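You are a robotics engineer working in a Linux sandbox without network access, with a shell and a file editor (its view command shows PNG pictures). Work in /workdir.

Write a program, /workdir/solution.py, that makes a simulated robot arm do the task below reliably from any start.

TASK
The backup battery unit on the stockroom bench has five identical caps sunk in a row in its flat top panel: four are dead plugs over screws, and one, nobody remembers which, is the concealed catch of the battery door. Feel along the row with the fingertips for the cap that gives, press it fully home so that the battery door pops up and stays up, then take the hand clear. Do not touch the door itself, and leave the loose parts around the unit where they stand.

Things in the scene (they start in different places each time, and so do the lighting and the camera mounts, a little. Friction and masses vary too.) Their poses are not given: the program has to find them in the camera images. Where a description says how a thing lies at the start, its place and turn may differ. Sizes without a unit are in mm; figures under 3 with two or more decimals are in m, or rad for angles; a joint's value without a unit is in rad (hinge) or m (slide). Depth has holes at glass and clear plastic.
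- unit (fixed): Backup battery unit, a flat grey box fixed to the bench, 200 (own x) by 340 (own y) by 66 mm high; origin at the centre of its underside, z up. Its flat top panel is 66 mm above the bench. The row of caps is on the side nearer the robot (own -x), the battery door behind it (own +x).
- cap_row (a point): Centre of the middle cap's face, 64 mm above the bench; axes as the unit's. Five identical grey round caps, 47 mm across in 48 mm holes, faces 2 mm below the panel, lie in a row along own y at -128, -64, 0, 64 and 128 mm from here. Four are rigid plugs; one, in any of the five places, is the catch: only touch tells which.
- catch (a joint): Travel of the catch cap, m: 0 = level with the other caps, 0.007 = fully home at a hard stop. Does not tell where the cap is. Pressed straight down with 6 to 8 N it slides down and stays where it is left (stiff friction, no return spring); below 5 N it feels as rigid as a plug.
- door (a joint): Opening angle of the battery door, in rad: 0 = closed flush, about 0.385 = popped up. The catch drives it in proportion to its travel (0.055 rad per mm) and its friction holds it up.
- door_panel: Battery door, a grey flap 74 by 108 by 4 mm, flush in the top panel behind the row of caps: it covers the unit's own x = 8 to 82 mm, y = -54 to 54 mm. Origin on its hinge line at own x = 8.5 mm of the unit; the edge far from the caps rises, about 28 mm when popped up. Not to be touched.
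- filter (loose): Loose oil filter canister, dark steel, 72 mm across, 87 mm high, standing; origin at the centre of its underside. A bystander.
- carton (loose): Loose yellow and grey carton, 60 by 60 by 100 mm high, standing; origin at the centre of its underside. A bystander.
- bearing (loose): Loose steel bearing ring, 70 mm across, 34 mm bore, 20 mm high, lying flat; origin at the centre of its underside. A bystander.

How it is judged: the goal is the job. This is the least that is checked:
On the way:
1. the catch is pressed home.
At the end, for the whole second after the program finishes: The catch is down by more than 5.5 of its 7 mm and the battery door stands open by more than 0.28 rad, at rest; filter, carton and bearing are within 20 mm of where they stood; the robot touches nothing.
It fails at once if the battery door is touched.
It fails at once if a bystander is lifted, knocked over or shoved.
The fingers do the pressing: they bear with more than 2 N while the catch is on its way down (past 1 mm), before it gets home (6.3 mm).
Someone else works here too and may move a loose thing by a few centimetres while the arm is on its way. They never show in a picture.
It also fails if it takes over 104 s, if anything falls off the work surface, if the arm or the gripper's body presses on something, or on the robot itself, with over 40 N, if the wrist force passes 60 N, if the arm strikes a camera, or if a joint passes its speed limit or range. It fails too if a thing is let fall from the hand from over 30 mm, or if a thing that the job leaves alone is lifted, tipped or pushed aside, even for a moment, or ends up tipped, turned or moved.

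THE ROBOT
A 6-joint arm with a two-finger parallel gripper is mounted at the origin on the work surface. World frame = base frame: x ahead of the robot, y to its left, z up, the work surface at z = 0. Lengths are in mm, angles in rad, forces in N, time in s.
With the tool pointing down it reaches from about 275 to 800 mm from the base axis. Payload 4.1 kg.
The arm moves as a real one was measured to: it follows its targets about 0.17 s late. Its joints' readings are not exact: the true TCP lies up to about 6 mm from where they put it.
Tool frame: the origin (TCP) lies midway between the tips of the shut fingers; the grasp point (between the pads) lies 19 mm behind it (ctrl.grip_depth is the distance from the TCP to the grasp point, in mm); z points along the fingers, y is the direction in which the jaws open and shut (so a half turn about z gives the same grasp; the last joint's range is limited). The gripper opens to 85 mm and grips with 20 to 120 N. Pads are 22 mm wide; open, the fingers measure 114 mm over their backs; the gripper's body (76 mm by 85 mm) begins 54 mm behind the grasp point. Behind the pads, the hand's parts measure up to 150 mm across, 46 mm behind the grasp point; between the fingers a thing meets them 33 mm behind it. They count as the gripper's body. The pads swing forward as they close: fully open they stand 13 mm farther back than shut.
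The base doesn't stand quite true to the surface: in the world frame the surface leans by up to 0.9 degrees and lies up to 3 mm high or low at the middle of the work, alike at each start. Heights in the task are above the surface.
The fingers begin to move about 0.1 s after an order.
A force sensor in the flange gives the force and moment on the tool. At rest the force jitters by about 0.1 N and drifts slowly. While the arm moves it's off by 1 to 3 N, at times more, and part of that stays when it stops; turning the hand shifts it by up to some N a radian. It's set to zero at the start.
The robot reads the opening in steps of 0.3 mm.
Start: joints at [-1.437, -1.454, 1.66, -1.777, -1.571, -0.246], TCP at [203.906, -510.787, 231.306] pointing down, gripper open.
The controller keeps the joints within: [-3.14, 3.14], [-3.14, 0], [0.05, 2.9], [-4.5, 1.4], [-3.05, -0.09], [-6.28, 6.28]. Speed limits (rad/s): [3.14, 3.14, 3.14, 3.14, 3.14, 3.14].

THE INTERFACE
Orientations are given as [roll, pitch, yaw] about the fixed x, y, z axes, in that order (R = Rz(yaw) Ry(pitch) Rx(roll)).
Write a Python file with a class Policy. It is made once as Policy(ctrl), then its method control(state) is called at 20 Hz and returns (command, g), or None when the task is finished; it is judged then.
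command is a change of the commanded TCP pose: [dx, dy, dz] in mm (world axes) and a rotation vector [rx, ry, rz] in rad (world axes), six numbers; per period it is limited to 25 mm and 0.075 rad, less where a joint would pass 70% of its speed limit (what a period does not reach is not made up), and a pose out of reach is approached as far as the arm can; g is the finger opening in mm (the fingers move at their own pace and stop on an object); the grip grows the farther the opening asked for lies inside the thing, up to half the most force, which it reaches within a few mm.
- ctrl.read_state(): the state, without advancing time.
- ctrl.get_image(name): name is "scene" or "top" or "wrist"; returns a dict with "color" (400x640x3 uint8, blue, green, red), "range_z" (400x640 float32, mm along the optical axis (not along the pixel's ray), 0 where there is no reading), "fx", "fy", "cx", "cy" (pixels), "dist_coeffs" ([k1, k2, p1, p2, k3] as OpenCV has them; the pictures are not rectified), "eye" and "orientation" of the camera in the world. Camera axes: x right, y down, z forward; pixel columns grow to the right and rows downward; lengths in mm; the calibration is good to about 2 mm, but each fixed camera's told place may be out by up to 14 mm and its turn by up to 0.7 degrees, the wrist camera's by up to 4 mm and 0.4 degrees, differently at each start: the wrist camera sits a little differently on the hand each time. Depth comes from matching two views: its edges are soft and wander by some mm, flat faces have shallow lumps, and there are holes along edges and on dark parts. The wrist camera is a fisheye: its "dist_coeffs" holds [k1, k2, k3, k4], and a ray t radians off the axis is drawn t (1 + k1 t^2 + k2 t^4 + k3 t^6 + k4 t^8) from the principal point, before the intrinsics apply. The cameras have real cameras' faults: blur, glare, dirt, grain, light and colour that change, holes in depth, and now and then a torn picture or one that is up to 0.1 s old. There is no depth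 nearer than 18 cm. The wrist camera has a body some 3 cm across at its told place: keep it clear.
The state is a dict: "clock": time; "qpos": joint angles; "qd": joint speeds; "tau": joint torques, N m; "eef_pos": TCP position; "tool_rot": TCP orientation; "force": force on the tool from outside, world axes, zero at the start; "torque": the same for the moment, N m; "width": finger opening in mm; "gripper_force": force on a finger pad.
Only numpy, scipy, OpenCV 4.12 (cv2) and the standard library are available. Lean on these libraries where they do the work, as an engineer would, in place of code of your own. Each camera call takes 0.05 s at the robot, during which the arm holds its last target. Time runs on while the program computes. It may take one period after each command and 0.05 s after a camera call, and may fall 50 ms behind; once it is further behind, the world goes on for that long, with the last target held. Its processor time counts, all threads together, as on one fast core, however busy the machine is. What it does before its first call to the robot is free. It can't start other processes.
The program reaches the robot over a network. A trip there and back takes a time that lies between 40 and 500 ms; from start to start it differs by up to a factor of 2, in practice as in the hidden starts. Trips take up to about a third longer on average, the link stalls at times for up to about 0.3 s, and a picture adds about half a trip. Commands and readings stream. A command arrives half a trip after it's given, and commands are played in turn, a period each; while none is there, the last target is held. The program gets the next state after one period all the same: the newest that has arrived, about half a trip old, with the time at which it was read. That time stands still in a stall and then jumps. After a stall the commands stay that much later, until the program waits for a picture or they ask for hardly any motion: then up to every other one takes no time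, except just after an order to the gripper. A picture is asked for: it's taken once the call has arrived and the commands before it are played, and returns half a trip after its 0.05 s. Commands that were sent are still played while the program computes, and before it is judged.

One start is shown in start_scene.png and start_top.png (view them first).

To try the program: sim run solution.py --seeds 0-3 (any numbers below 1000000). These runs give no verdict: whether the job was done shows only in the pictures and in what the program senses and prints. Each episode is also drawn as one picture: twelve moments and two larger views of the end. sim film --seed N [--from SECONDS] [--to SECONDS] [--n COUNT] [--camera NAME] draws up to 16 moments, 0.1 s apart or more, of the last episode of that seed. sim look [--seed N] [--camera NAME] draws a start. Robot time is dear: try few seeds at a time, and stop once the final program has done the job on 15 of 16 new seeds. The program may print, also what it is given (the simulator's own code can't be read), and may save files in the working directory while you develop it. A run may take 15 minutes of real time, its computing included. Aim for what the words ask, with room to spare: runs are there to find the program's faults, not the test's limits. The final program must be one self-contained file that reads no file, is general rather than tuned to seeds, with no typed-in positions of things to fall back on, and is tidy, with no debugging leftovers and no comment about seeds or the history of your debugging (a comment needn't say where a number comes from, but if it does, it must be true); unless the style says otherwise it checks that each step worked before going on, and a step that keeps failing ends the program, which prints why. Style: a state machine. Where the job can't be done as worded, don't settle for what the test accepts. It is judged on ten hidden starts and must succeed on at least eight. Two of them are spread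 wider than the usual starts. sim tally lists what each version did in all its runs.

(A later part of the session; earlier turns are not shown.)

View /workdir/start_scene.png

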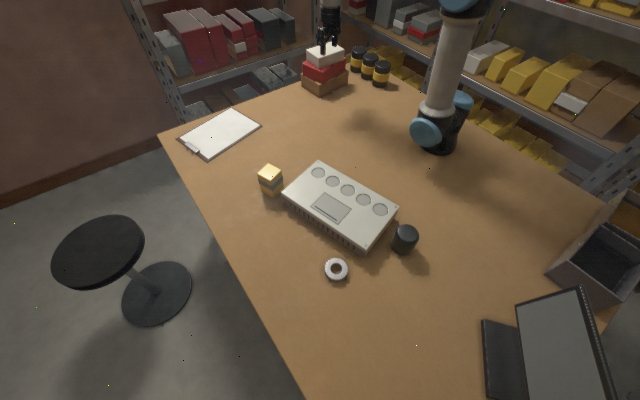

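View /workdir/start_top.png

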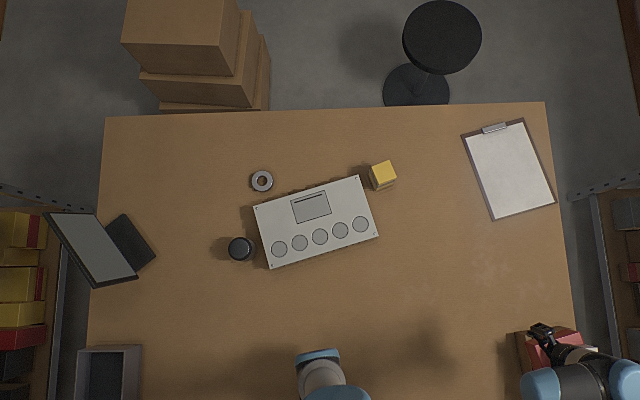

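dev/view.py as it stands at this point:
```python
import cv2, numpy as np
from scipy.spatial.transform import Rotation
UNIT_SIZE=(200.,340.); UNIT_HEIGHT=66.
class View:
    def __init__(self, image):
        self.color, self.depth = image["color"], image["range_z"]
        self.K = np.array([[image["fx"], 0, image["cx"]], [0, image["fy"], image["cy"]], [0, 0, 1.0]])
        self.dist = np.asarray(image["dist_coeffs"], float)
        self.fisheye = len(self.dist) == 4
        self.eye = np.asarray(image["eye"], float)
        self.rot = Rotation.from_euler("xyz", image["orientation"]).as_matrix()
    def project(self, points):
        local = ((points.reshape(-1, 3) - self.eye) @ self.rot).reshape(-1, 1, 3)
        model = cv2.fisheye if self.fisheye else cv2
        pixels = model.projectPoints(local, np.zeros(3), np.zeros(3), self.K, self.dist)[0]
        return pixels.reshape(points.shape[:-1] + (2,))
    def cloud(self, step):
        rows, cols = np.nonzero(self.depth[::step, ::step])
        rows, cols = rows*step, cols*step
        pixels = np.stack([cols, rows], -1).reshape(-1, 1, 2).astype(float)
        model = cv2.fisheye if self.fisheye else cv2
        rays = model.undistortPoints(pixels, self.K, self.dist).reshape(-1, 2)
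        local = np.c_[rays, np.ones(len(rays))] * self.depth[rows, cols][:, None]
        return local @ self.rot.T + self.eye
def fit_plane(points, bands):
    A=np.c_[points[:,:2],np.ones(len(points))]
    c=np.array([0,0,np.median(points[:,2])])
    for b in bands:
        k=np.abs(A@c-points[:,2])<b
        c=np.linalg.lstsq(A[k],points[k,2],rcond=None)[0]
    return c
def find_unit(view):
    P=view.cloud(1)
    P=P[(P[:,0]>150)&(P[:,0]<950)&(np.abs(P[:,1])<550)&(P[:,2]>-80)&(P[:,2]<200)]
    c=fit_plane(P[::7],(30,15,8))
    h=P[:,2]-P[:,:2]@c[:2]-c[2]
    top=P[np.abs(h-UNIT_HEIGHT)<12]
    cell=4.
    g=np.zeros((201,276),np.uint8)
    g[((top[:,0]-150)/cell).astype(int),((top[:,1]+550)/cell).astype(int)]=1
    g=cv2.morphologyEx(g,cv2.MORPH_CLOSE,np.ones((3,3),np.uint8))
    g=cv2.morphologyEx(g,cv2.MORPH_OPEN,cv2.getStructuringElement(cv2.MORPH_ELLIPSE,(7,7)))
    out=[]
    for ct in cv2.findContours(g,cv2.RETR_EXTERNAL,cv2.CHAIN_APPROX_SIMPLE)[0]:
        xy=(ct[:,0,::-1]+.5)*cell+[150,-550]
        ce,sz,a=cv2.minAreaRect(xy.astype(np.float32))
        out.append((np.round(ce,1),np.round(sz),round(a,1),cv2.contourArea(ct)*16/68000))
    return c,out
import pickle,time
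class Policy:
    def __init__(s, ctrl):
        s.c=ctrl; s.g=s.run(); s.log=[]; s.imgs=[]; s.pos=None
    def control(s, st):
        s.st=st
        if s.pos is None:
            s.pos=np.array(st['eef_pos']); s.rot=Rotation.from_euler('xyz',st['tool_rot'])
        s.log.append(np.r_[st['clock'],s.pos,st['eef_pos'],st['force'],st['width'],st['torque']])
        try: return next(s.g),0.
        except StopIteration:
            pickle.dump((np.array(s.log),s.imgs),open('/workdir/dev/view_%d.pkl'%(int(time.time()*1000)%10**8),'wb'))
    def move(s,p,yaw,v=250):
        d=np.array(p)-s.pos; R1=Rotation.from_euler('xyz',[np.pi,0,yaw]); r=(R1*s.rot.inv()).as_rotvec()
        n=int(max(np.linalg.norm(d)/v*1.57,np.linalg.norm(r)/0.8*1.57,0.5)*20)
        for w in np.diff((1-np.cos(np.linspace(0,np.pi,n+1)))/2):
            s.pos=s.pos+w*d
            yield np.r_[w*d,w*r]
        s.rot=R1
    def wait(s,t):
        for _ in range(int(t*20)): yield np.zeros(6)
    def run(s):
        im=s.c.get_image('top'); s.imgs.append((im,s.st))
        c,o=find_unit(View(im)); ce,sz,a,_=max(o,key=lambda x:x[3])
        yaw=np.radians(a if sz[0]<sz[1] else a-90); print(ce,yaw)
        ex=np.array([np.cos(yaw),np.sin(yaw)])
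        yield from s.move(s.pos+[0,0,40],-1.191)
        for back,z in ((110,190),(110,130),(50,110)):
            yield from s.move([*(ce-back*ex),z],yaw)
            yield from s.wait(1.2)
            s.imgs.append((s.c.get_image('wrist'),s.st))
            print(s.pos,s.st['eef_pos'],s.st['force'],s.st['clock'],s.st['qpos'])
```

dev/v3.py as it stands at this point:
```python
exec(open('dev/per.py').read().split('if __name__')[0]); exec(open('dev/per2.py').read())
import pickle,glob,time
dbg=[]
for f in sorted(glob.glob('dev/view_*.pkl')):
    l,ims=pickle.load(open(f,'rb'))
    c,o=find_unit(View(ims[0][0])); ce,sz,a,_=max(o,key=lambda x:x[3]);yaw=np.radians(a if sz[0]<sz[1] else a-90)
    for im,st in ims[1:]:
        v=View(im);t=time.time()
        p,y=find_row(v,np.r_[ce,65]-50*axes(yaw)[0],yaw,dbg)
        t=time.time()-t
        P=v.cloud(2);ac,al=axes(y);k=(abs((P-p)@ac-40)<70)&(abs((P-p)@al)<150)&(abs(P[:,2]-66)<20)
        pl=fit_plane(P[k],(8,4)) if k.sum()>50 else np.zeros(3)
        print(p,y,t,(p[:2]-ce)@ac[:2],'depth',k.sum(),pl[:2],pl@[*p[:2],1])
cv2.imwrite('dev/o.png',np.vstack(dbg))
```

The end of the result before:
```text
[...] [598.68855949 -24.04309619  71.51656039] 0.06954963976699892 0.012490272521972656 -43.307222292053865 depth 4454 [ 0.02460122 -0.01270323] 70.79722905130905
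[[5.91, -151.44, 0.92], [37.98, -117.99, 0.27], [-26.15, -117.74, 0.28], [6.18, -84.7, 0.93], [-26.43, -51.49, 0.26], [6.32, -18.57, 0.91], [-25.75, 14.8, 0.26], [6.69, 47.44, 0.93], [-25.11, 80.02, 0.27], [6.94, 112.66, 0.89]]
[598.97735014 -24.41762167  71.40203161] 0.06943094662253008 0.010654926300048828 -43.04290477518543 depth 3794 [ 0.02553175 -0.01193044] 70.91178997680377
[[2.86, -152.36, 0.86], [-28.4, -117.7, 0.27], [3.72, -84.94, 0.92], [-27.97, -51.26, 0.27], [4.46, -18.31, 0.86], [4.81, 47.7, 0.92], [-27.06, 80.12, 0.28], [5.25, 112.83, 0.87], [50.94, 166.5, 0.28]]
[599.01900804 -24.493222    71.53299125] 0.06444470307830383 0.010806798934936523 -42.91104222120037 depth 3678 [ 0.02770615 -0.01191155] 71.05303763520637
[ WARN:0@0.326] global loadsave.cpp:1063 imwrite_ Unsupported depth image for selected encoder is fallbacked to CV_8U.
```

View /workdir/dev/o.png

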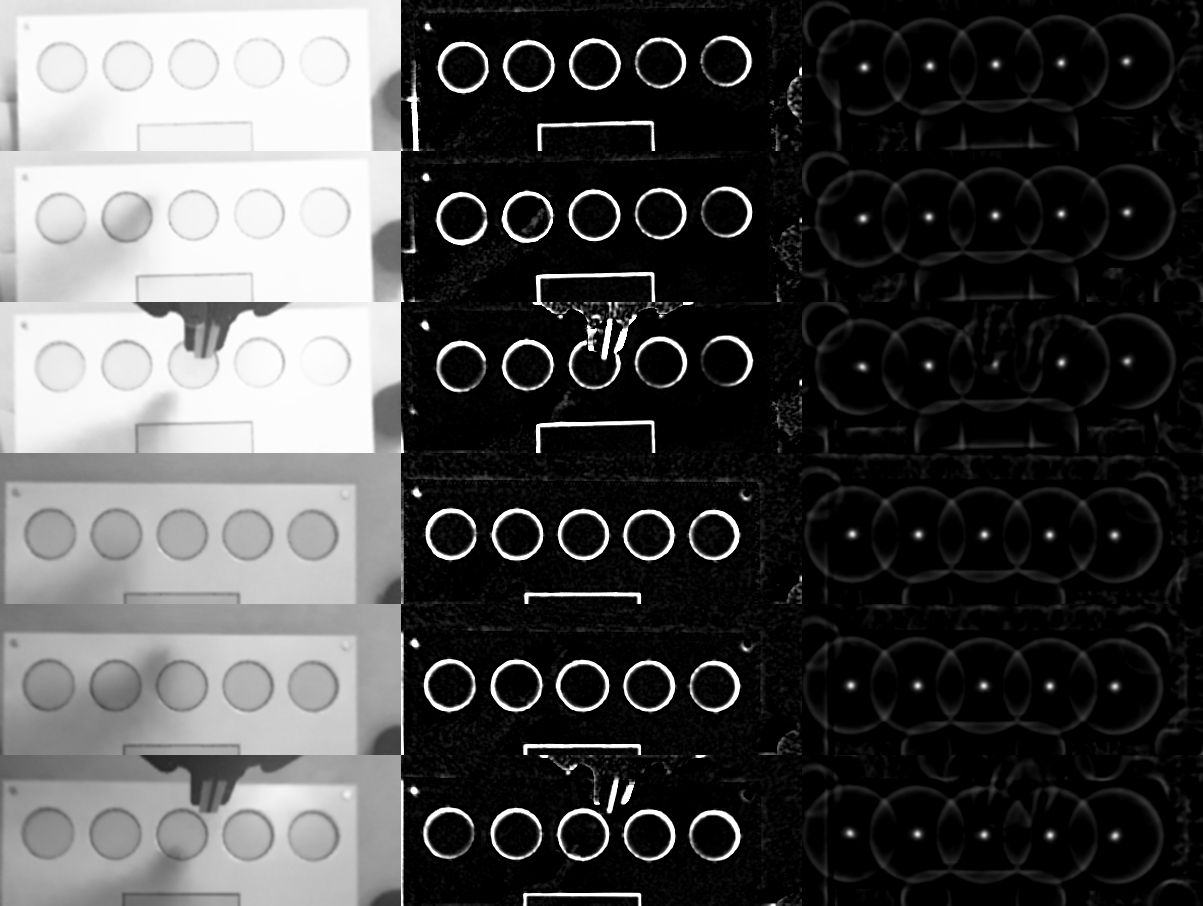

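```bash
cd /workdir; python3 - <<'E'
s=open('dev/view.py').read()
s=s.replace("import pickle,time",open('dev/per2.py').read()+"\nimport pickle,time").replace("view_%d","probe_%d")
s=s[:s.index("        for back,z in")]+'''
        row=np.r_[ce,65]-60*axes(yaw)[0]; est=[]
        for sg,ty in ((1,yaw-np.pi+.01),(-1,yaw)):
            if sg==1: yield from s.move([*(row[:2]+sg*60*ex),200],ty)
            yield from s.move([*(row[:2]+sg*60*ex),150],ty)
            yield from s.wait(.6)
            im=s.c.get_image('wrist'); s.imgs.append((im,s.st))
            est.append(find_row(View(im),row,yaw)); print(est[-1],s.st['clock'])
        row=(est[0][0]+est[1][0])/2; yaw=(est[0][1]+est[1][1])/2
        z=row[2]+5
        for o in CAP_OFFSETS:
            p=row+o*axes(yaw)[1]
            yield from s.move([p[0],p[1],z+10],yaw,100)
            yield from s.move([p[0],p[1],z],yaw,100)
            yield from s.wait(.8)
            f0=s.st['force'][2]; zc=None
            while s.st['force'][2]-f0<12 and s.pos[2]>row[2]-16:
                if zc is None and s.st['force'][2]-f0>2: zc=s.st['eef_pos'][2]
                s.pos=s.pos+[0,0,-.05]; yield np.array([0,0,-.05,0,0,0])
            yield from s.wait(1.5)
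            print(o,zc,s.pos[2],s.st['eef_pos'][2],s.st['force'][2]-f0,s.st['clock'])
            z=zc+3
            yield from s.move([p[0],p[1],z+10],yaw,100)
        yield from s.move([*(row[:2]-60*ex),170],yaw)
        yield from s.wait(.6)
        s.imgs.append((s.c.get_image('wrist'),s.st)); s.imgs.append((s.c.get_image('top'),s.st))
'''
open('dev/probe.py','w').write(s)
E
sim run dev/probe.py --seeds 1
```

```text
seed 1: ran (78.25 s)
  peaks (forces smoothed over 0.04 s; joint_speed as a share of its limit): {'wrist_N': 25.09, 'joint_speed': 0.38}
  printed:
    [640.6  -2.5] 0.07330382858376185
    (array([603.11732823, -27.55250265,  72.30133083]), np.float64(0.07246088493353525)) 6.3083
    (array([598.91091613, -24.37734036,  71.52801926]), np.float64(0.07011240817930812)) 13.7583
    -128.0 71.57682952410703 69.96467504609907 71.23982821444018 20.530453531544342 27.0417
    -64.0 70.59400545650664 68.97682952410734 70.26570405127327 22.1736636232961 36.925
    0.0 69.6372394537728 68.14400545650696 69.35807465096156 20.979592123510244 46.725
    64.0 68.81678511533171 67.33723945377311 68.49046307016296 21.10176900519895 56.3333
    128.0 67.93942294460861 59.31678511533242 60.51658090568411 21.103629098349423 73.1333
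seed 1 drawn, picture: /workdir/pics/film_9_1.png
1 run
```

View /workdir/pics/film_9_1.png

```bash
cd /workdir; cat > dev/v4.py <<'E'
import pickle,glob,numpy as np,cv2
l,ims=pickle.load(open(sorted(glob.glob('dev/probe_*.pkl'))[-1],'rb'))
np.set_printoptions(precision=2,suppress=True,linewidth=150)
for r in l[(l[:,0]>23.5)&(l[:,0]<28)][::2]: print(r[[0,3,6,7,8,9,10]])
print()
for r in l[(l[:,0]>56)&(l[:,0]<74)][::4]: print(r[[0,3,6,7,8,9,10]])
cv2.imwrite('dev/o.png',np.vstack([np.hstack([ims[1][0]['color'],ims[2][0]['color']]),np.hstack([ims[3][0]['color'],ims[4][0]['color']])]))
E
python3 dev/v4.py
```

View /workdir/dev/o.png

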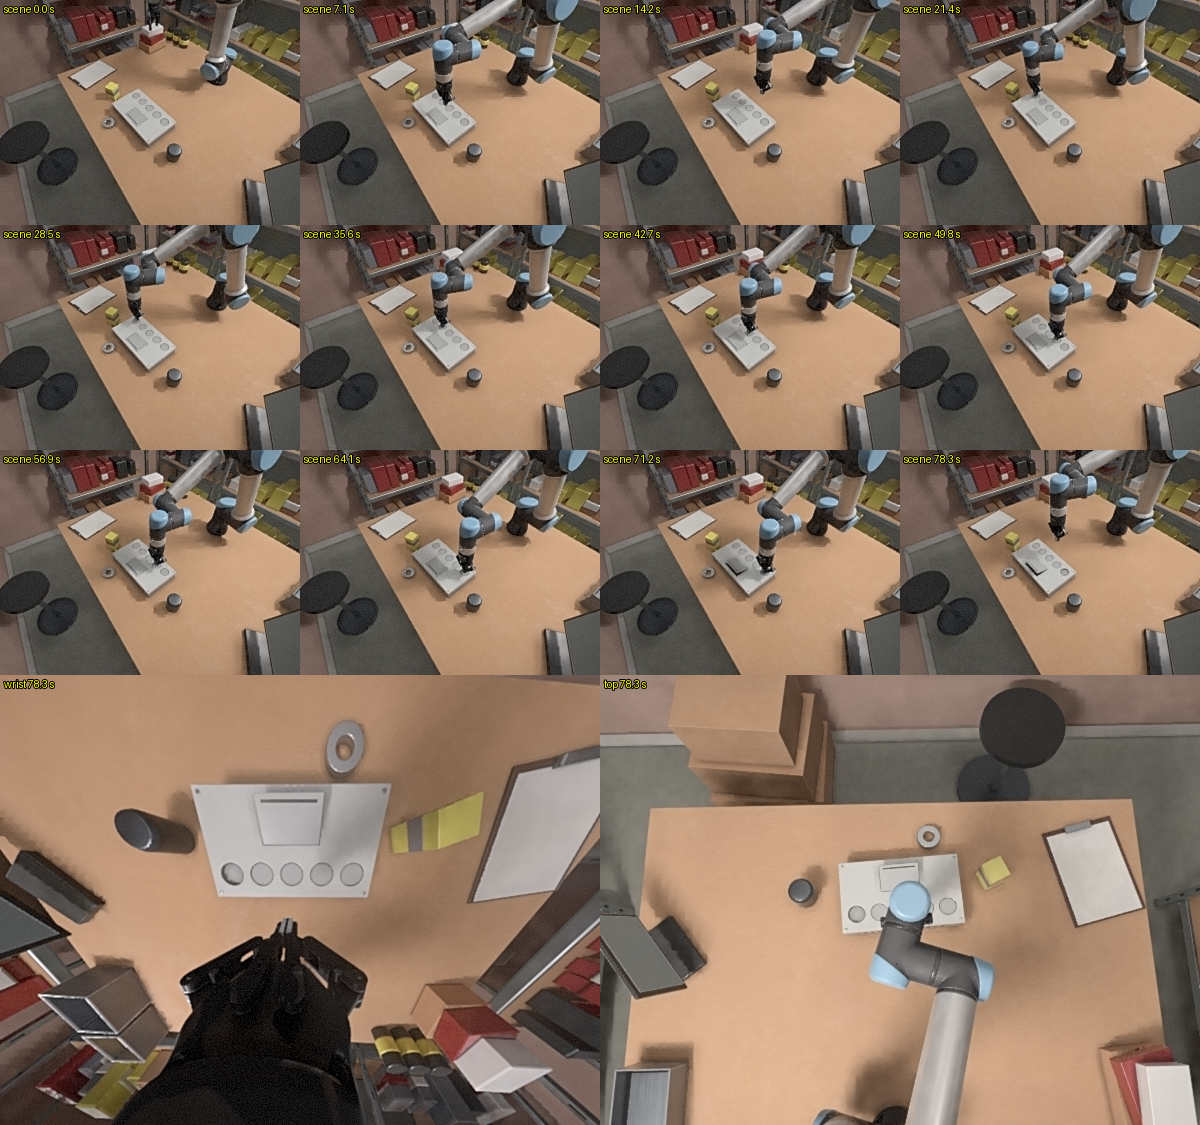

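```text
[23.53 71.96 72.64  2.18  6.66  0.81  0.  ]
[23.67 71.86 72.5   2.18  6.62  0.79  0.  ]
[23.73 71.76 72.44  2.15  6.77  0.61  0.  ]
[23.82 71.66 72.34  2.93  6.38  0.83  0.  ]
[23.97 71.56 72.2   2.65  7.05  0.85  0.  ]
[24.06 71.46 72.11  2.3   6.7   0.31  0.  ]
[24.18 71.36 72.    2.1   6.68  0.75  0.  ]
[24.26 71.26 71.92  2.17  6.7   0.66  0.  ]
[24.36 71.16 71.82  2.17  6.59  0.51  0.  ]
[24.49 71.06 71.7   2.34  6.93  0.42  0.  ]
[24.58 70.96 71.62  2.24  6.93  0.86  0.  ]
[24.66 70.86 71.58  1.74  6.83  1.51 -0.  ]
[24.68 70.76 71.58  1.61  7.02  2.2  -0.  ]
[24.78 70.66 71.54  0.96  7.6   2.92 -0.  ]
[24.96 70.56 71.48  0.27  7.79  5.35 -0.  ]
[25.06 70.46 71.46 -0.82  7.95  5.96 -0.  ]
[25.19 70.36 71.43 -1.35  7.86  7.88 -0.  ]
[25.23 70.26 71.42 -1.98  8.26  8.3  -0.  ]
[25.38 70.16 71.4  -3.01  8.53  9.78 -0.  ]
[25.47 70.06 71.38 -3.75  8.81 11.38 -0.  ]
[25.56 69.96 71.36 -4.27  9.06 12.73 -0.  ]
[25.63 69.96 71.34 -4.99  9.3  14.09 -0.  ]
[25.73 69.96 71.32 -5.3   9.54 14.89 -0.  ]
[25.87 69.96 71.3  -6.51 10.2  16.12 -0.  ]
[25.98 69.96 71.29 -7.   10.25 17.51 -0.  ]
[26.02 69.96 71.28 -7.45 10.37 17.9  -0.  ]
[26.12 69.96 71.25 -8.14 10.43 19.68 -0.  ]
[26.27 69.96 71.24 -8.57 10.76 20.62 -0.  ]
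[26.39 69.96 71.24 -8.89 10.67 20.58 -0.  ]
[26.48 69.96 71.25 -8.69 10.72 20.86 -0.  ]
[26.58 69.96 71.25 -8.76 10.73 20.68 -0.  ]
[26.68 69.96 71.24 -8.85 10.87 20.87 -0.  ]
[26.77 69.96 71.25 -8.93 10.66 20.65 -0.  ]
[26.8  69.96 71.25 -9.1  10.5  20.73 -0.  ]
[26.88 69.96 71.24 -8.88 10.54 20.43 -0.  ]
[27.04 69.96 71.24 -8.85 10.62 20.63 -0.  ]
[27.18 71.36 71.24 -8.81 10.62 20.69 -0.  ]
[27.28 75.01 71.24 -9.02 10.45 20.52 -0.  ]
[27.38 79.53 71.24 -8.94 10.59 20.48 -0.  ]
[27.48 83.18 71.24 -8.81 10.91 20.84 -0.  ]
[27.57 84.58 71.25 -8.76 10.69 20.54 -0.  ]
[27.63 84.58 71.25 -8.95 10.8  20.67 -0.  ]
[27.73 84.58 71.31 -6.53  9.7  15.5  -0.  ]
[27.88 84.58 72.58  2.19  6.96 -0.78  0.  ]
[27.98 84.58 76.22  2.37  6.6  -0.44  0.  ]

[ 56.03  67.34  68.49 -10.42   7.04  20.98   0.  ]
[ 56.23  67.34  68.49 -10.37   7.29  21.14   0.  ]
[ 56.41  68.72  68.49 -10.46   7.36  21.06   0.  ]
[ 56.62  76.81  68.49 -10.47   7.26  21.03   0.  ]
[ 56.83  81.82  68.49 -10.47   7.02  21.16   0.  ]
[57.02 81.82 68.72 -1.92  6.77  5.26 -0.  ]
[57.23 81.82 73.53  1.92  7.17 -0.81  0.  ]
[57.43 81.82 80.28  1.96  6.94  0.37  0.  ]
[57.62 81.82 81.66  2.36  6.29  0.37  0.  ]
[57.82 81.82 81.8   2.85  5.79  0.85  0.  ]
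[57.96 78.36 81.81  1.44  6.22  0.7   0.  ]
[58.22 72.77 81.82  1.41  6.87 -0.06  0.  ]
[58.43 71.82 81.8   2.22  5.9   0.13  0.  ]
[58.61 71.82 80.31  2.72  6.03  0.19  0.  ]
[58.83 71.82 74.89  2.64  6.61 -0.67  0.  ]
[58.98 71.82 72.41  1.6   6.71 -0.45  0.  ]
[59.24 71.72 71.84  1.61  6.28  0.01  0.  ]
[59.39 71.52 71.82  1.88  6.46  0.02  0.  ]
[59.64 71.32 71.81  1.96  6.43 -0.1   0.  ]
[59.83 71.12 71.75  1.75  6.47 -0.22  0.  ]
[60.02 70.92 71.57  1.64  6.51 -0.34  0.  ]
[60.22 70.72 71.39  1.33  5.95 -0.07  0.  ]
[60.41 70.52 71.2   1.41  6.19 -0.44  0.  ]
[60.62 70.32 70.98  1.39  6.11 -0.65  0.  ]
[60.82 70.12 70.79  1.29  5.81 -0.53  0.  ]
[61.01 69.92 70.6   1.65  6.18 -0.2   0.  ]
[61.24 69.72 70.36  1.17  6.39 -0.42  0.  ]
[61.42 69.52 70.18  1.28  6.22 -0.01  0.  ]
[61.63 69.32 69.93  1.37  6.02  0.    0.  ]
[61.73 69.12 69.84  1.29  6.18  0.12  0.  ]
[62.04 68.92 69.56  1.46  5.87  0.26  0.  ]
[62.2  68.72 69.4   1.54  6.01  0.35  0.  ]
[62.42 68.52 69.19  1.67  6.27  0.49  0.  ]
[62.62 68.32 68.96  1.95  6.24 -0.09  0.  ]
[62.83 68.12 68.75  2.06  6.04  0.13  0.  ]
[63.03 67.92 68.55  2.21  5.85 -0.12  0.  ]
[63.2  67.72 68.38  2.51  6.07  0.08  0.  ]
[63.43 67.52 68.15  2.52  6.32 -0.32  0.  ]
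[63.62 67.32 68.02  2.16  6.15  0.4   0.  ]
[63.81 67.12 67.94  1.45  6.03  2.26 -0.  ]
[64.   66.92 67.87  0.26  5.96  4.72 -0.  ]
[64.22 66.72 67.71 -0.23  5.48  5.29 -0.  ]
[64.42 66.52 67.48 -0.34  5.66  5.77 -0.  ]
[64.62 66.32 67.28 -0.29  5.86  6.08 -0.  ]
[64.83 66.12 67.07 -0.25  5.85  6.06 -0.  ]
[65.03 65.92 66.87 -0.34  5.96  6.42 -0.  ]
[65.22 65.72 66.74 -0.23  6.28  6.01 -0.  ]
[65.35 65.52 66.59 -0.27  6.15  5.79 -0.  ]
[65.53 65.32 66.39 -0.46  6.42  5.9  -0.  ]
[65.83 65.12 66.11 -0.85  6.16  5.86 -0.  ]
[66.03 64.92 65.9  -0.55  5.83  5.62 -0.  ]
[66.2  64.72 65.73 -0.52  6.15  5.78 -0.  ]
[66.42 64.52 65.52 -0.75  5.97  6.11 -0.  ]
[66.62 64.32 65.31 -0.66  6.2   5.88 -0.  ]
[66.83 64.12 65.11 -0.69  6.41  5.55 -0.  ]
[66.97 63.92 64.96 -1.13  5.9   5.7  -0.  ]
[67.23 63.72 64.71 -0.61  6.14  6.1  -0.  ]
[67.43 63.52 64.51 -0.86  5.77  5.79 -0.  ]
[67.63 63.32 64.31 -0.99  5.81  5.63 -0.  ]
[67.82 63.12 64.14 -0.79  5.94  5.59 -0.  ]
[68.   62.92 63.95 -0.66  5.98  5.75 -0.  ]
[68.19 62.72 63.81 -0.23  6.15  5.66 -0.  ]
[68.42 62.52 63.54 -0.12  6.23  5.7  -0.  ]
[68.61 62.32 63.31 -0.09  6.12  5.57 -0.  ]
[68.83 62.12 63.09 -0.49  5.8   5.69 -0.  ]
[68.99 61.92 62.94 -0.72  5.78  5.68 -0.  ]
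[69.23 61.72 62.71 -0.4   5.66  6.28 -0.  ]
[69.43 61.52 62.51 -0.91  5.47  6.68 -0.  ]
[69.64 61.32 62.31 -0.72  5.03  6.2  -0.  ]
[69.83 61.12 62.15 -0.66  5.09  5.96 -0.  ]
[70.03 60.92 61.93 -0.9   5.35  6.05  0.  ]
[70.22 60.72 61.72 -0.66  5.16  6.32  0.  ]
[70.43 60.52 61.52 -0.38  5.27  6.05  0.  ]
[70.62 60.32 61.37 -0.21  5.36  5.87  0.  ]
[70.83 60.12 61.13 -0.09  5.14  5.9   0.  ]
[71.   59.92 60.95 -0.16  5.34  5.86  0.  ]
[71.17 59.72 60.83 -0.97  5.37  7.37  0.  ]
[71.42 59.52 60.75 -2.58  5.18  9.8   0.  ]
[71.64 59.32 60.68 -4.    5.25 12.79  0.  ]
[71.83 59.32 60.64 -5.44  5.23 15.11  0.  ]
[72.   59.32 60.59 -6.56  5.2  17.08  0.  ]
[72.22 59.32 60.53 -8.38  4.99 20.4   0.  ]
[72.43 59.32 60.52 -8.42  5.05 20.48  0.  ]
[72.62 59.32 60.52 -8.68  5.04 20.85  0.  ]
[72.83 59.32 60.52 -8.71  5.09 20.55  0.  ]
[73.01 59.32 60.52 -8.48  5.03 21.16  0.  ]
[73.23 61.38 60.52 -8.54  5.1  20.64  0.  ]
[73.33 73.47 60.52 -8.42  5.14 20.92  0.  ]
[73.63 80.94 60.52 -8.56  5.1  20.91  0.  ]
[73.83 89.44 61.07  2.52  6.25 -0.32  0.  ]
```

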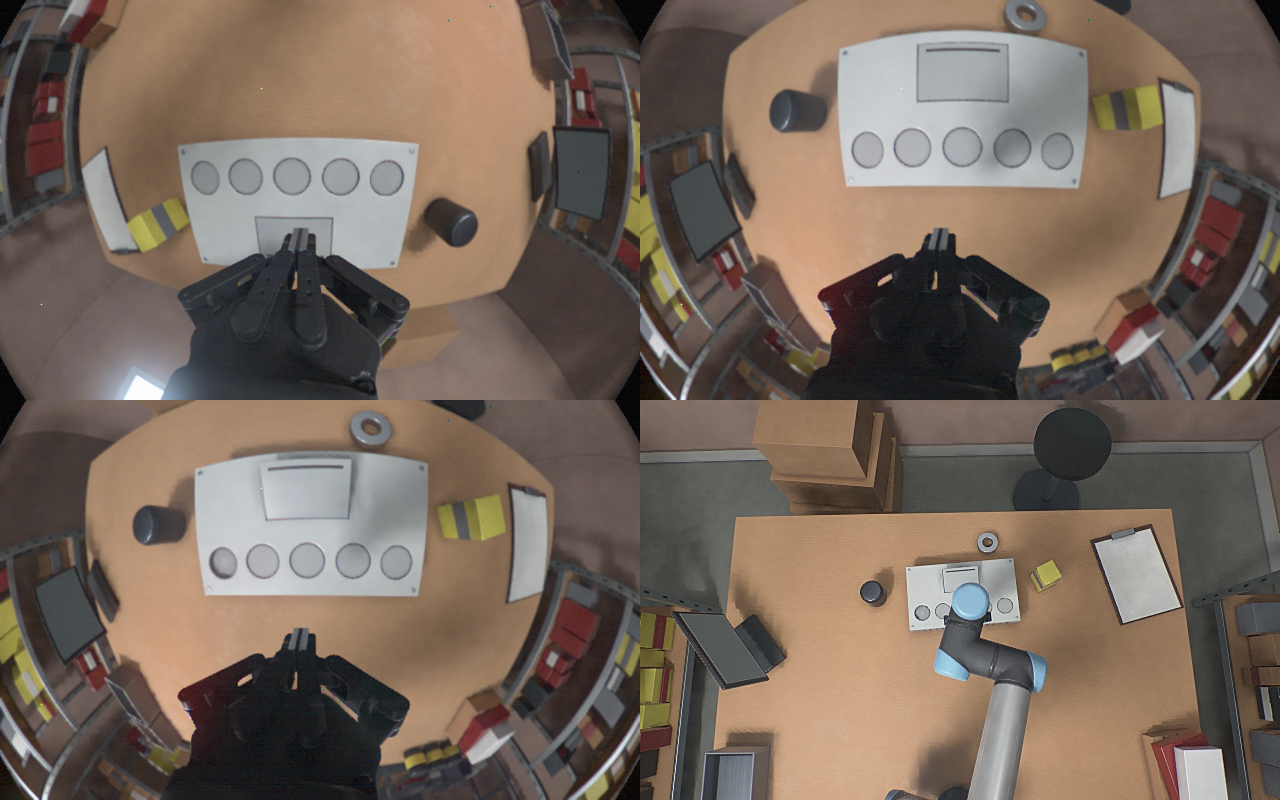

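```bash
cd /workdir; cat > solution.py <<'E'
"""Find the concealed catch among five caps by touch and press it home.

LOCATE -> SURVEY -> APPROACH -> PRESS -> (APPROACH for the next cap ...) -> INSPECT -> DONE
A step that keeps failing leads to ABORT, which lifts the hand clear and prints why.
Lengths are in mm, angles in rad, forces in N, times in s.
"""
from enum import Enum, auto

import cv2
import numpy as np
from scipy.spatial.transform import Rotation

PERIOD = 0.05
UP = np.array([0.0, 0.0, 1.0])
SHUT = 0.0

# The unit. "Across" is its own x, "along" its own y.
UNIT_SIZE = (200.0, 340.0)
UNIT_HEIGHT = 66.0
ROW_ACROSS = -60.0                  # row of caps, from the unit's centre
HINGE_ACROSS = 8.5 - ROW_ACROSS     # door hinge, from the row
CAP_COUNT = 5
CAP_PITCH = 64.0
CAP_RECESS = 2.0
RING_RADIUS = 23.75                 # the dark gap round a cap
CATCH_TRAVEL = 7.0
DOOR_OPEN = 0.32                    # least angle that counts as popped up

# Free motion. Heights are those of the fingertips above the caps.
MAX_SPEED = 300.0
MAX_TURN_RATE = 1.2
MAX_ACCELERATION = 500.0
START_LIFT = 40.0
SURVEY_HEIGHT = 95.0
SURVEY_STANDOFF = 50.0
INSPECT_HEIGHT = 135.0
HOP_HEIGHT = 15.0
SEEN_MARGIN = 8.0                   # doubt in a cap's height when it has only been seen
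FELT_MARGIN = 3.0                   # the same once its neighbour has been touched

# Pressing.
CREEP_SPEED = 1.0
TOUCH_FORCE = 3.5
FIRM_FORCE = 12.0                   # well above the 8 N at which the catch slides at the latest
EXCESS_FORCE = 30.0
FIRM_TIME = 0.4
LEAD_FREE = 0.8                     # how far the target may run ahead of the fingertips ...
LEAD_PER_NEWTON = 0.05              # ... plus this for the arm's give under load
GAVE_TRAVEL = 2.0
PRESS_TIMEOUT = 30.0

MAX_TRIES = 3
DEADLINE = 98.0


def unit_axes(yaw):
    """The directions across and along the row."""
    c, s = np.cos(yaw), np.sin(yaw)
    return np.array([c, s, 0.0]), np.array([-s, c, 0.0])


def pointing_down(yaw):
    return Rotation.from_euler("xyz", [np.pi, 0.0, yaw])


class View:
    """A picture with its camera model."""

    def __init__(self, image):
        self.color = image["color"]
        self.depth = image["range_z"]
        self.matrix = np.array([[image["fx"], 0.0, image["cx"]],
                                [0.0, image["fy"], image["cy"]],
                                [0.0, 0.0, 1.0]])
        self.distortion = np.asarray(image["dist_coeffs"], float)
        self.model = cv2.fisheye if len(self.distortion) == 4 else cv2
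        self.eye = np.asarray(image["eye"], float)
        self.rotation = Rotation.from_euler("xyz", image["orientation"]).as_matrix()

    def project(self, points):
        """Pixels of an array of world points."""
        local = ((points - self.eye) @ self.rotation).reshape(-1, 1, 3)
        pixels = self.model.projectPoints(local, np.zeros(3), np.zeros(3),
                                          self.matrix, self.distortion)[0]
        return pixels.reshape(points.shape[:-1] + (2,))

    def cloud(self):
        """World points of all depth readings."""
        rows, cols = np.nonzero(self.depth > 0)
        if len(rows) == 0:
            return np.empty((0, 3))
        pixels = np.stack([cols, rows], axis=-1).reshape(-1, 1, 2).astype(float)
        rays = self.model.undistortPoints(pixels, self.matrix, self.distortion).reshape(-1, 2)
        local = np.c_[rays, np.ones(len(rays))] * self.depth[rows, cols][:, None]
        return local @ self.rotation.T + self.eye


def heights_above_plane(points, support, bands):
    """Heights of points above the near-level plane that most of the support lies in."""
    design = np.c_[support[:, :2], np.ones(len(support))]
    plane = np.array([0.0, 0.0, np.median(support[:, 2])])
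    for band in bands:
        near = np.abs(design @ plane - support[:, 2]) < band
        plane = np.linalg.lstsq(design[near], support[near, 2], rcond=None)[0]
    return points[:, 2] - points[:, :2] @ plane[:2] - plane[2]


def find_unit(view):
    """Rough centre of the top panel and yaw of the unit from a fixed camera, or None."""
    cell = 5.0
    low, high = np.array([100.0, -600.0, -80.0]), np.array([1000.0, 600.0, 200.0])
    points = view.cloud()
    points = points[np.all((points > low) & (points < high), axis=1)]
    if len(points) < 5000:
        return None
    heights = heights_above_plane(points, points[::7], bands=(30, 15, 8))
    cells = ((points[np.abs(heights - UNIT_HEIGHT) < 13, :2] - low[:2]) / cell).astype(int)
    plateau = np.zeros(((high - low)[:2] / cell).astype(int), np.float32)
    plateau[cells[:, 0], cells[:, 1]] = 1
    plateau = cv2.morphologyEx(plateau, cv2.MORPH_CLOSE, np.ones((3, 3), np.uint8))

    # Match a rectangle with an empty border at every turn.
    offsets = np.dstack(np.mgrid[-45:46, -45:46]) * cell
    best_score, best_centre, best_yaw = 0.0, None, 0.0
    for yaw in np.radians(np.arange(-90, 90, 3)):
        own = offsets @ np.array(unit_axes(yaw))[:, :2].T
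        outside = np.max(np.abs(own) - np.array(UNIT_SIZE) / 2, axis=-1)
        template = np.select([outside < 0, outside < 20], [1.0, -1.0]) / np.sum(outside < 0)
        scores = cv2.filter2D(plateau, -1, template, borderType=cv2.BORDER_CONSTANT)
        _, score, _, (col, row) = cv2.minMaxLoc(scores)
        if score > best_score:
            best_score, best_yaw = score, yaw
            best_centre = np.r_[low[:2] + (np.array([row, col]) + 0.5) * cell, UNIT_HEIGHT]
    if best_score < 0.7:
        return None
    if unit_axes(best_yaw)[0] @ best_centre < 0:    # own +x points away from the robot
        best_yaw -= np.copysign(np.pi, best_yaw)
    return best_centre, best_yaw


def find_rings(flat):
    """Centres (row, column) of the caps' rings in a 1 mm per pixel picture, best first."""
    brightness = np.log(cv2.GaussianBlur(flat, (0, 0), 0.8) + 20)
    lines = cv2.morphologyEx(brightness, cv2.MORPH_BLACKHAT, np.ones((7, 7), np.uint8))
    lines = np.minimum(lines, np.percentile(lines, 95))
    half = 30
    radius = np.hypot(*np.mgrid[-half:half + 1, -half:half + 1])
    ring = np.exp(-0.5 * ((radius - RING_RADIUS) / 1.3) ** 2).astype(np.float32)
    scores = cv2.matchTemplate(lines, ring, cv2.TM_CCOEFF_NORMED)
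    is_peak = (scores == cv2.dilate(scores, np.ones((61, 61), np.uint8))) & (scores > 0.45)
    peaks = np.argwhere(is_peak)[np.argsort(-scores[is_peak])]
    return peaks[:CAP_COUNT] + float(half)


def find_row(view, centre, yaw):
    """Centre of the middle cap's face and yaw of the row, sought near a guess, or None."""
    across, along = unit_axes(yaw)
    reach = np.array([85, 220])
    a, b = np.mgrid[-reach[0]:reach[0] + 1, -reach[1]:reach[1] + 1]
    pixels = view.project(centre + a[..., None] * across + b[..., None] * along)
    grey = cv2.cvtColor(view.color, cv2.COLOR_BGR2GRAY).astype(np.float32)
    rings = find_rings(cv2.remap(grey, pixels.astype(np.float32), None, cv2.INTER_LINEAR)) - reach
    if len(rings) < CAP_COUNT - 1:
        return None

    # Number the rings; the guess decides only if an end ring was missed.
    end = CAP_COUNT // 2
    slots = np.round((rings[:, 1] - rings[0, 1]) / CAP_PITCH)
    if np.ptp(slots) >= CAP_COUNT:
        return None
    slots += np.clip(np.round(rings[0, 1] / CAP_PITCH), -end - slots.min(), end - slots.max())
    step, middle = np.polyfit(slots, rings, 1)
    scale = np.linalg.norm(step) / CAP_PITCH
    if np.abs(np.outer(slots, step) + middle - rings).max() > 2.5 or abs(scale - 1) > 0.1:
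        return None

    # The known pitch gives the distance from the camera to the holes' rims.
    seen = centre + middle[0] * across + middle[1] * along
    rim = view.eye + (seen - view.eye) / scale
    return rim - CAP_RECESS * UP, yaw + np.arctan2(-step[0], step[1])


def measure_door(view, row, yaw):
    """Opening angle of the door against the panel beside it, or None."""
    across, along = unit_axes(yaw)
    points = view.cloud()
    points = points[np.abs(points[:, 2] - row[2]) < 50]
    behind = (points - row) @ across - HINGE_ACROSS
    aside = np.abs((points - row) @ along)
    panel = (behind > -30) & (behind < 70) & (aside > 75) & (aside < 150)
    door = (behind > 30) & (behind < 55) & (aside < 40)
    if panel.sum() < 500 or door.sum() < 100:
        return None
    heights = heights_above_plane(points[door], points[panel], bands=(10, 5))
    return float(np.median(np.arctan2(heights, behind[door])))


class Stage(Enum):
    LOCATE = auto()
    SURVEY = auto()
    APPROACH = auto()
    PRESS = auto()
    INSPECT = auto()
    ABORT = auto()
    DONE = auto()


class Policy:
    """Each stage is a generator that yields one command a period and returns the next stage."""

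    def __init__(self, ctrl):
        self.ctrl = ctrl
        self.handlers = {Stage.LOCATE: self.locate, Stage.SURVEY: self.survey,
                         Stage.APPROACH: self.approach, Stage.PRESS: self.press,
                         Stage.INSPECT: self.inspect, Stage.ABORT: self.abort}
        self.state = None
        self.target = None          # commanded TCP position
        self.target_yaw = None      # commanded turn of the hand about the vertical
        self.row = None             # centre of the row, at the height of the latest cap touched
        self.row_yaw = None
        self.margin = SEEN_MARGIN
        self.untried = []           # places in the row; the first is the cap being worked on
        self.gave = False           # whether that cap has given way
        self.failures = {}
        self.reason = ""
        self.enter(Stage.LOCATE)

    def control(self, state):
        self.state = state
        if self.target is None:
            self.target = np.array(state["eef_pos"], float)
            self.target_yaw = float(state["tool_rot"][2])
        if state["clock"] > DEADLINE and self.stage not in (Stage.INSPECT, Stage.ABORT):
            self.reason = "out of time"
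            self.enter(Stage.ABORT)
        while self.stage is not Stage.DONE:
            try:
                return next(self.steps), SHUT
            except StopIteration as finished:
                self.enter(finished.value)
        return None

    def enter(self, stage):
        self.stage = stage
        self.steps = None if stage is Stage.DONE else self.handlers[stage]()

    def retry(self, stage, reason):
        """The stage to try again from, or ABORT if this fault keeps coming back."""
        self.failures[reason] = self.failures.get(reason, 0) + 1
        if self.failures[reason] >= MAX_TRIES:
            self.reason = reason
            return Stage.ABORT
        print(f"Trying again: {reason}")
        return stage

    # Motion

    def shift(self, offset, turn=0.0):
        """The command that moves the target by an offset and turns it about the vertical."""
        self.target = self.target + offset
        self.target_yaw += turn
        return np.r_[offset, turn * UP]

    def glide(self, goal, yaw):
        """Move the target in a straight line with a half-cosine profile."""
        offset, turn = goal - self.target, yaw - self.target_yaw
        distance = np.linalg.norm(offset)
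        duration = max(np.pi / 2 * distance / MAX_SPEED, np.pi / 2 * abs(turn) / MAX_TURN_RATE,
                       np.pi * np.sqrt(distance / (2 * MAX_ACCELERATION)), PERIOD)
        phase = np.linspace(0, np.pi, int(np.ceil(duration / PERIOD)) + 1)
        for share in np.diff(-np.cos(phase) / 2):
            yield self.shift(share * offset, share * turn)

    def rise_to(self, height):
        yield from self.glide(self.target + max(height - self.target[2], 0) * UP, self.target_yaw)

    def move_to(self, goal, yaw):
        """Glide to a pose and wait for the arm; returns whether it got there."""
        yield from self.glide(goal, yaw)
        for _ in range(round(3.0 / PERIOD)):
            yield np.zeros(6)
            tool = Rotation.from_euler("xyz", self.state["tool_rot"])
            turn_error = (tool * pointing_down(yaw).inv()).as_rotvec()
            if (np.linalg.norm(self.state["eef_pos"] - goal) < 0.3
                    and np.linalg.norm(turn_error) < 0.003):
                return True
        self.target = np.array(self.state["eef_pos"], float)
        self.target_yaw += turn_error[2]
        return False

    def rest(self, duration):
        """Hold still; returns the median upward force meanwhile."""
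        forces = []
        for _ in range(round(duration / PERIOD)):
            yield np.zeros(6)
            forces.append(self.state["force"][2])
        return np.median(forces)

    def look(self, goal, yaw, detector):
        """Run a detector on a wrist picture, from other spots too if it finds nothing."""
        along = unit_axes(self.row_yaw)[1]
        for sidestep in (0.0, 35.0, -35.0):
            if (yield from self.move_to(goal + sidestep * along, yaw)):
                yield from self.rest(0.15)
                found = detector(View(self.ctrl.get_image("wrist")), self.row, self.row_yaw)
                if found is not None:
                    return found
        return None

    def cap(self):
        """Centre of the face of the cap being worked on."""
        return self.row + self.untried[0] * CAP_PITCH * unit_axes(self.row_yaw)[1]

    # Stages

    def locate(self):
        """Find the unit roughly with a fixed camera."""
        for camera in ("top", "scene"):
            found = find_unit(View(self.ctrl.get_image(camera)))
            if found is not None:
                centre, self.row_yaw = found
                self.row = centre + ROW_ACROSS * unit_axes(self.row_yaw)[0] - CAP_RECESS * UP
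                yield from self.rise_to(self.target[2] + START_LIFT)
                return Stage.SURVEY
        return self.retry(Stage.LOCATE, "the unit is not to be seen")

    def survey(self):
        """Find the row twice, half a turn apart: the wrist camera's sideways error cancels."""
        yield from self.rise_to(self.row[2] + SURVEY_HEIGHT)
        sightings = []
        for yaw in (self.row_yaw - np.pi, self.row_yaw):
            spot = self.row + SURVEY_HEIGHT * UP - SURVEY_STANDOFF * unit_axes(yaw)[0]
            found = yield from self.look(spot, yaw, find_row)
            if found is None:
                return self.retry(Stage.SURVEY, "the row of caps is not to be seen")
            sightings.append(found)
        (first, first_yaw), (second, second_yaw) = sightings
        if np.linalg.norm(first - second) > 22 or abs(first_yaw - second_yaw) > 0.04:
            return self.retry(Stage.SURVEY, "the two views of the row disagree")
        self.row, self.row_yaw = (first + second) / 2, (first_yaw + second_yaw) / 2
        self.margin = SEEN_MARGIN
        if not self.untried:
            self.untried = [place - CAP_COUNT // 2 for place in range(CAP_COUNT)]
        return Stage.APPROACH

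    def approach(self):
        """Bring the shut fingertips just above the cap."""
        over = self.cap() + (HOP_HEIGHT + self.margin) * UP
        if self.target[2] > over[2] + HOP_HEIGHT:
            yield from self.glide(np.r_[over[:2], self.target[2]], self.row_yaw)
        else:
            yield from self.glide(over, self.row_yaw)
        arrived = yield from self.move_to(self.cap() + self.margin * UP, self.row_yaw)
        if not arrived:
            self.margin += FELT_MARGIN
            yield from self.rise_to(over[2])
            return self.retry(Stage.APPROACH, "the fingertips cannot get above the cap")
        if self.state["width"] > 3:
            return self.retry(Stage.APPROACH, "the fingers do not shut")
        return Stage.PRESS

    def press(self):
        """Press the cap until it stands firm, lift off, and judge it by how far it gave."""
        outcome = yield from self.creep_down(self.row[2] - self.margin - CATCH_TRAVEL - 3)
        yield from self.rise_to(max(self.row[2], self.target[2]) + HOP_HEIGHT + self.margin)
        if outcome is None:
            return self.retry(Stage.SURVEY, "the fingertips meet nothing firm")
        height, travel = outcome
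        print(f"Cap {self.untried[0]:+d} stands firm at z = {height:.1f} after {travel:.1f} mm")
        self.gave = self.gave or travel > GAVE_TRAVEL
        if self.gave:
            return Stage.INSPECT
        self.row[2], self.margin = height, FELT_MARGIN
        self.untried.pop(0)
        return Stage.APPROACH if self.untried else Stage.INSPECT

    def creep_down(self, floor):
        """Returns the height of the firm stop and the travel under load, or None.

        The target is tied to the measured height, which bounds the force however late
        the readings come.
        """
        zero = yield from self.rest(0.4)
        start = last_soft = self.state["clock"]
        height, travel = self.state["eef_pos"][2], 0.0
        while height > floor and self.state["clock"] - start < PRESS_TIMEOUT:
            load = self.state["force"][2] - zero
            if load > TOUCH_FORCE:
                travel += height - self.state["eef_pos"][2]
            height = self.state["eef_pos"][2]
            step = 0.0
            if load < FIRM_FORCE:
                last_soft = self.state["clock"]
                lowest = height - LEAD_FREE - LEAD_PER_NEWTON * max(load, 0)
                step = np.clip(self.target[2] - lowest, 0, CREEP_SPEED * PERIOD)
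            elif load > EXCESS_FORCE or self.state["clock"] - last_soft > FIRM_TIME:
                return height, travel
            yield self.shift(-step * UP)
        return None

    def inspect(self):
        """Take the hand clear and check with the wrist camera that the door stands open."""
        spot = self.row + INSPECT_HEIGHT * UP
        yield from self.rise_to(spot[2])
        angle = yield from self.look(spot, self.row_yaw, measure_door)
        if angle is None:
            return self.retry(Stage.INSPECT, "the door is not to be seen")
        if angle > DOOR_OPEN:
            print(f"Done: the door stands open by {angle:.2f} rad and the hand is clear")
            return Stage.DONE
        if not self.untried:
            return self.retry(Stage.SURVEY, "no cap opens the door")
        if angle > DOOR_OPEN / 4:
            return self.retry(Stage.SURVEY, "the door is only partly open")
        self.gave = False
        self.untried.pop(0)
        return self.retry(Stage.APPROACH if self.untried else Stage.SURVEY,
                          "a cap seemed to give but the door is shut")

    def abort(self):
        """Lift the hand clear and say why the job is given up."""
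        print(f"Giving up: {self.reason}")
        if self.row is not None:
            yield from self.rise_to(self.row[2] + SURVEY_HEIGHT)
        yield from self.rest(0.5)
        return Stage.DONE
E
cat > dev/t.py <<'E'
import sys;sys.path.insert(0,'.')
from solution import *
import pickle,glob,time
for f in sorted(glob.glob('dev/start_*.pkl')):
    d=pickle.load(open(f,'rb'));t=time.time();print(find_unit(View(d['top'])),find_unit(View(d['scene'])),time.time()-t)
for f in sorted(glob.glob('dev/view_*.pkl')+glob.glob('dev/probe_*.pkl')):
    l,ims=pickle.load(open(f,'rb'))
    c,y=find_unit(View(ims[0][0]));c=c-60*unit_axes(y)[0]-2*UP
    for im,st in ims[1:4]:
        t=time.time();r=find_row(View(im),c,y);print(r,measure_door(View(im),*r),time.time()-t)
E
python3 dev/t.py
```

```text
(array([572.5, -82.5,  66. ]), np.float64(-0.3141592653589793)) (array([552.5, -82.5,  66. ]), np.float64(-0.3141592653589793)) 0.3559145927429199
(array([577.5, -52.5,  66. ]), np.float64(-0.20943951023931956)) (array([562.5, -47.5,  66. ]), np.float64(-0.20943951023931956)) 0.33854007720947266
(array([642.5,  -2.5,  66. ]), np.float64(0.10471975511965978)) (array([657.5, -22.5,  66. ]), np.float64(0.05235987755982989)) 0.33176732063293457
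(array([ 552.5, -112.5,   66. ]), np.float64(0.15707963267948966)) (array([ 552.5, -102.5,   66. ]), np.float64(0.15707963267948966)) 0.32900238037109375
(array([502.5,   7.5,  66. ]), np.float64(0.05235987755982989)) (array([512.5,   2.5,  66. ]), np.float64(0.05235987755982989)) 0.32709240913391113
(array([577.5,  47.5,  66. ]), np.float64(-0.15707963267948966)) (array([577.5,  47.5,  66. ]), np.float64(-0.15707963267948966)) 0.3208322525024414
(array([603.13335485, -27.69825827,  70.39747457]), np.float64(0.07159934092561457)) 0.00942323569644669 0.02762150764465332
(array([598.91584111, -24.26416591,  69.73075765]), np.float64(0.07149935274273309)) None 0.023000240325927734
(array([598.75877064, -23.96135773,  70.78032232]), np.float64(0.07004286191535017)) 0.483781986758066 0.02365708351135254
(array([515.78889745, -67.71927236,  69.37242767]), np.float64(-0.32479716193452074)) 0.0074604657472175494 0.02229142189025879
(array([515.89821712, -68.46691511,  69.86685507]), np.float64(-0.3246851923907047)) None 0.01994013786315918
(array([515.70548132, -68.28547666,  69.12439427]), np.float64(-0.3291957260178407)) None 0.01948714256286621
(array([598.78288938, -23.90767216,  70.2947941 ]), np.float64(0.07139875924141259)) 0.0038611365328209634 0.022210121154785156
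(array([598.67679333, -24.29973533,  69.06579577]), np.float64(0.06999052197888864)) None 0.020167112350463867
(array([599.06388163, -24.50980473,  69.50424385]), np.float64(0.06719983365620437)) None 0.019107341766357422
```

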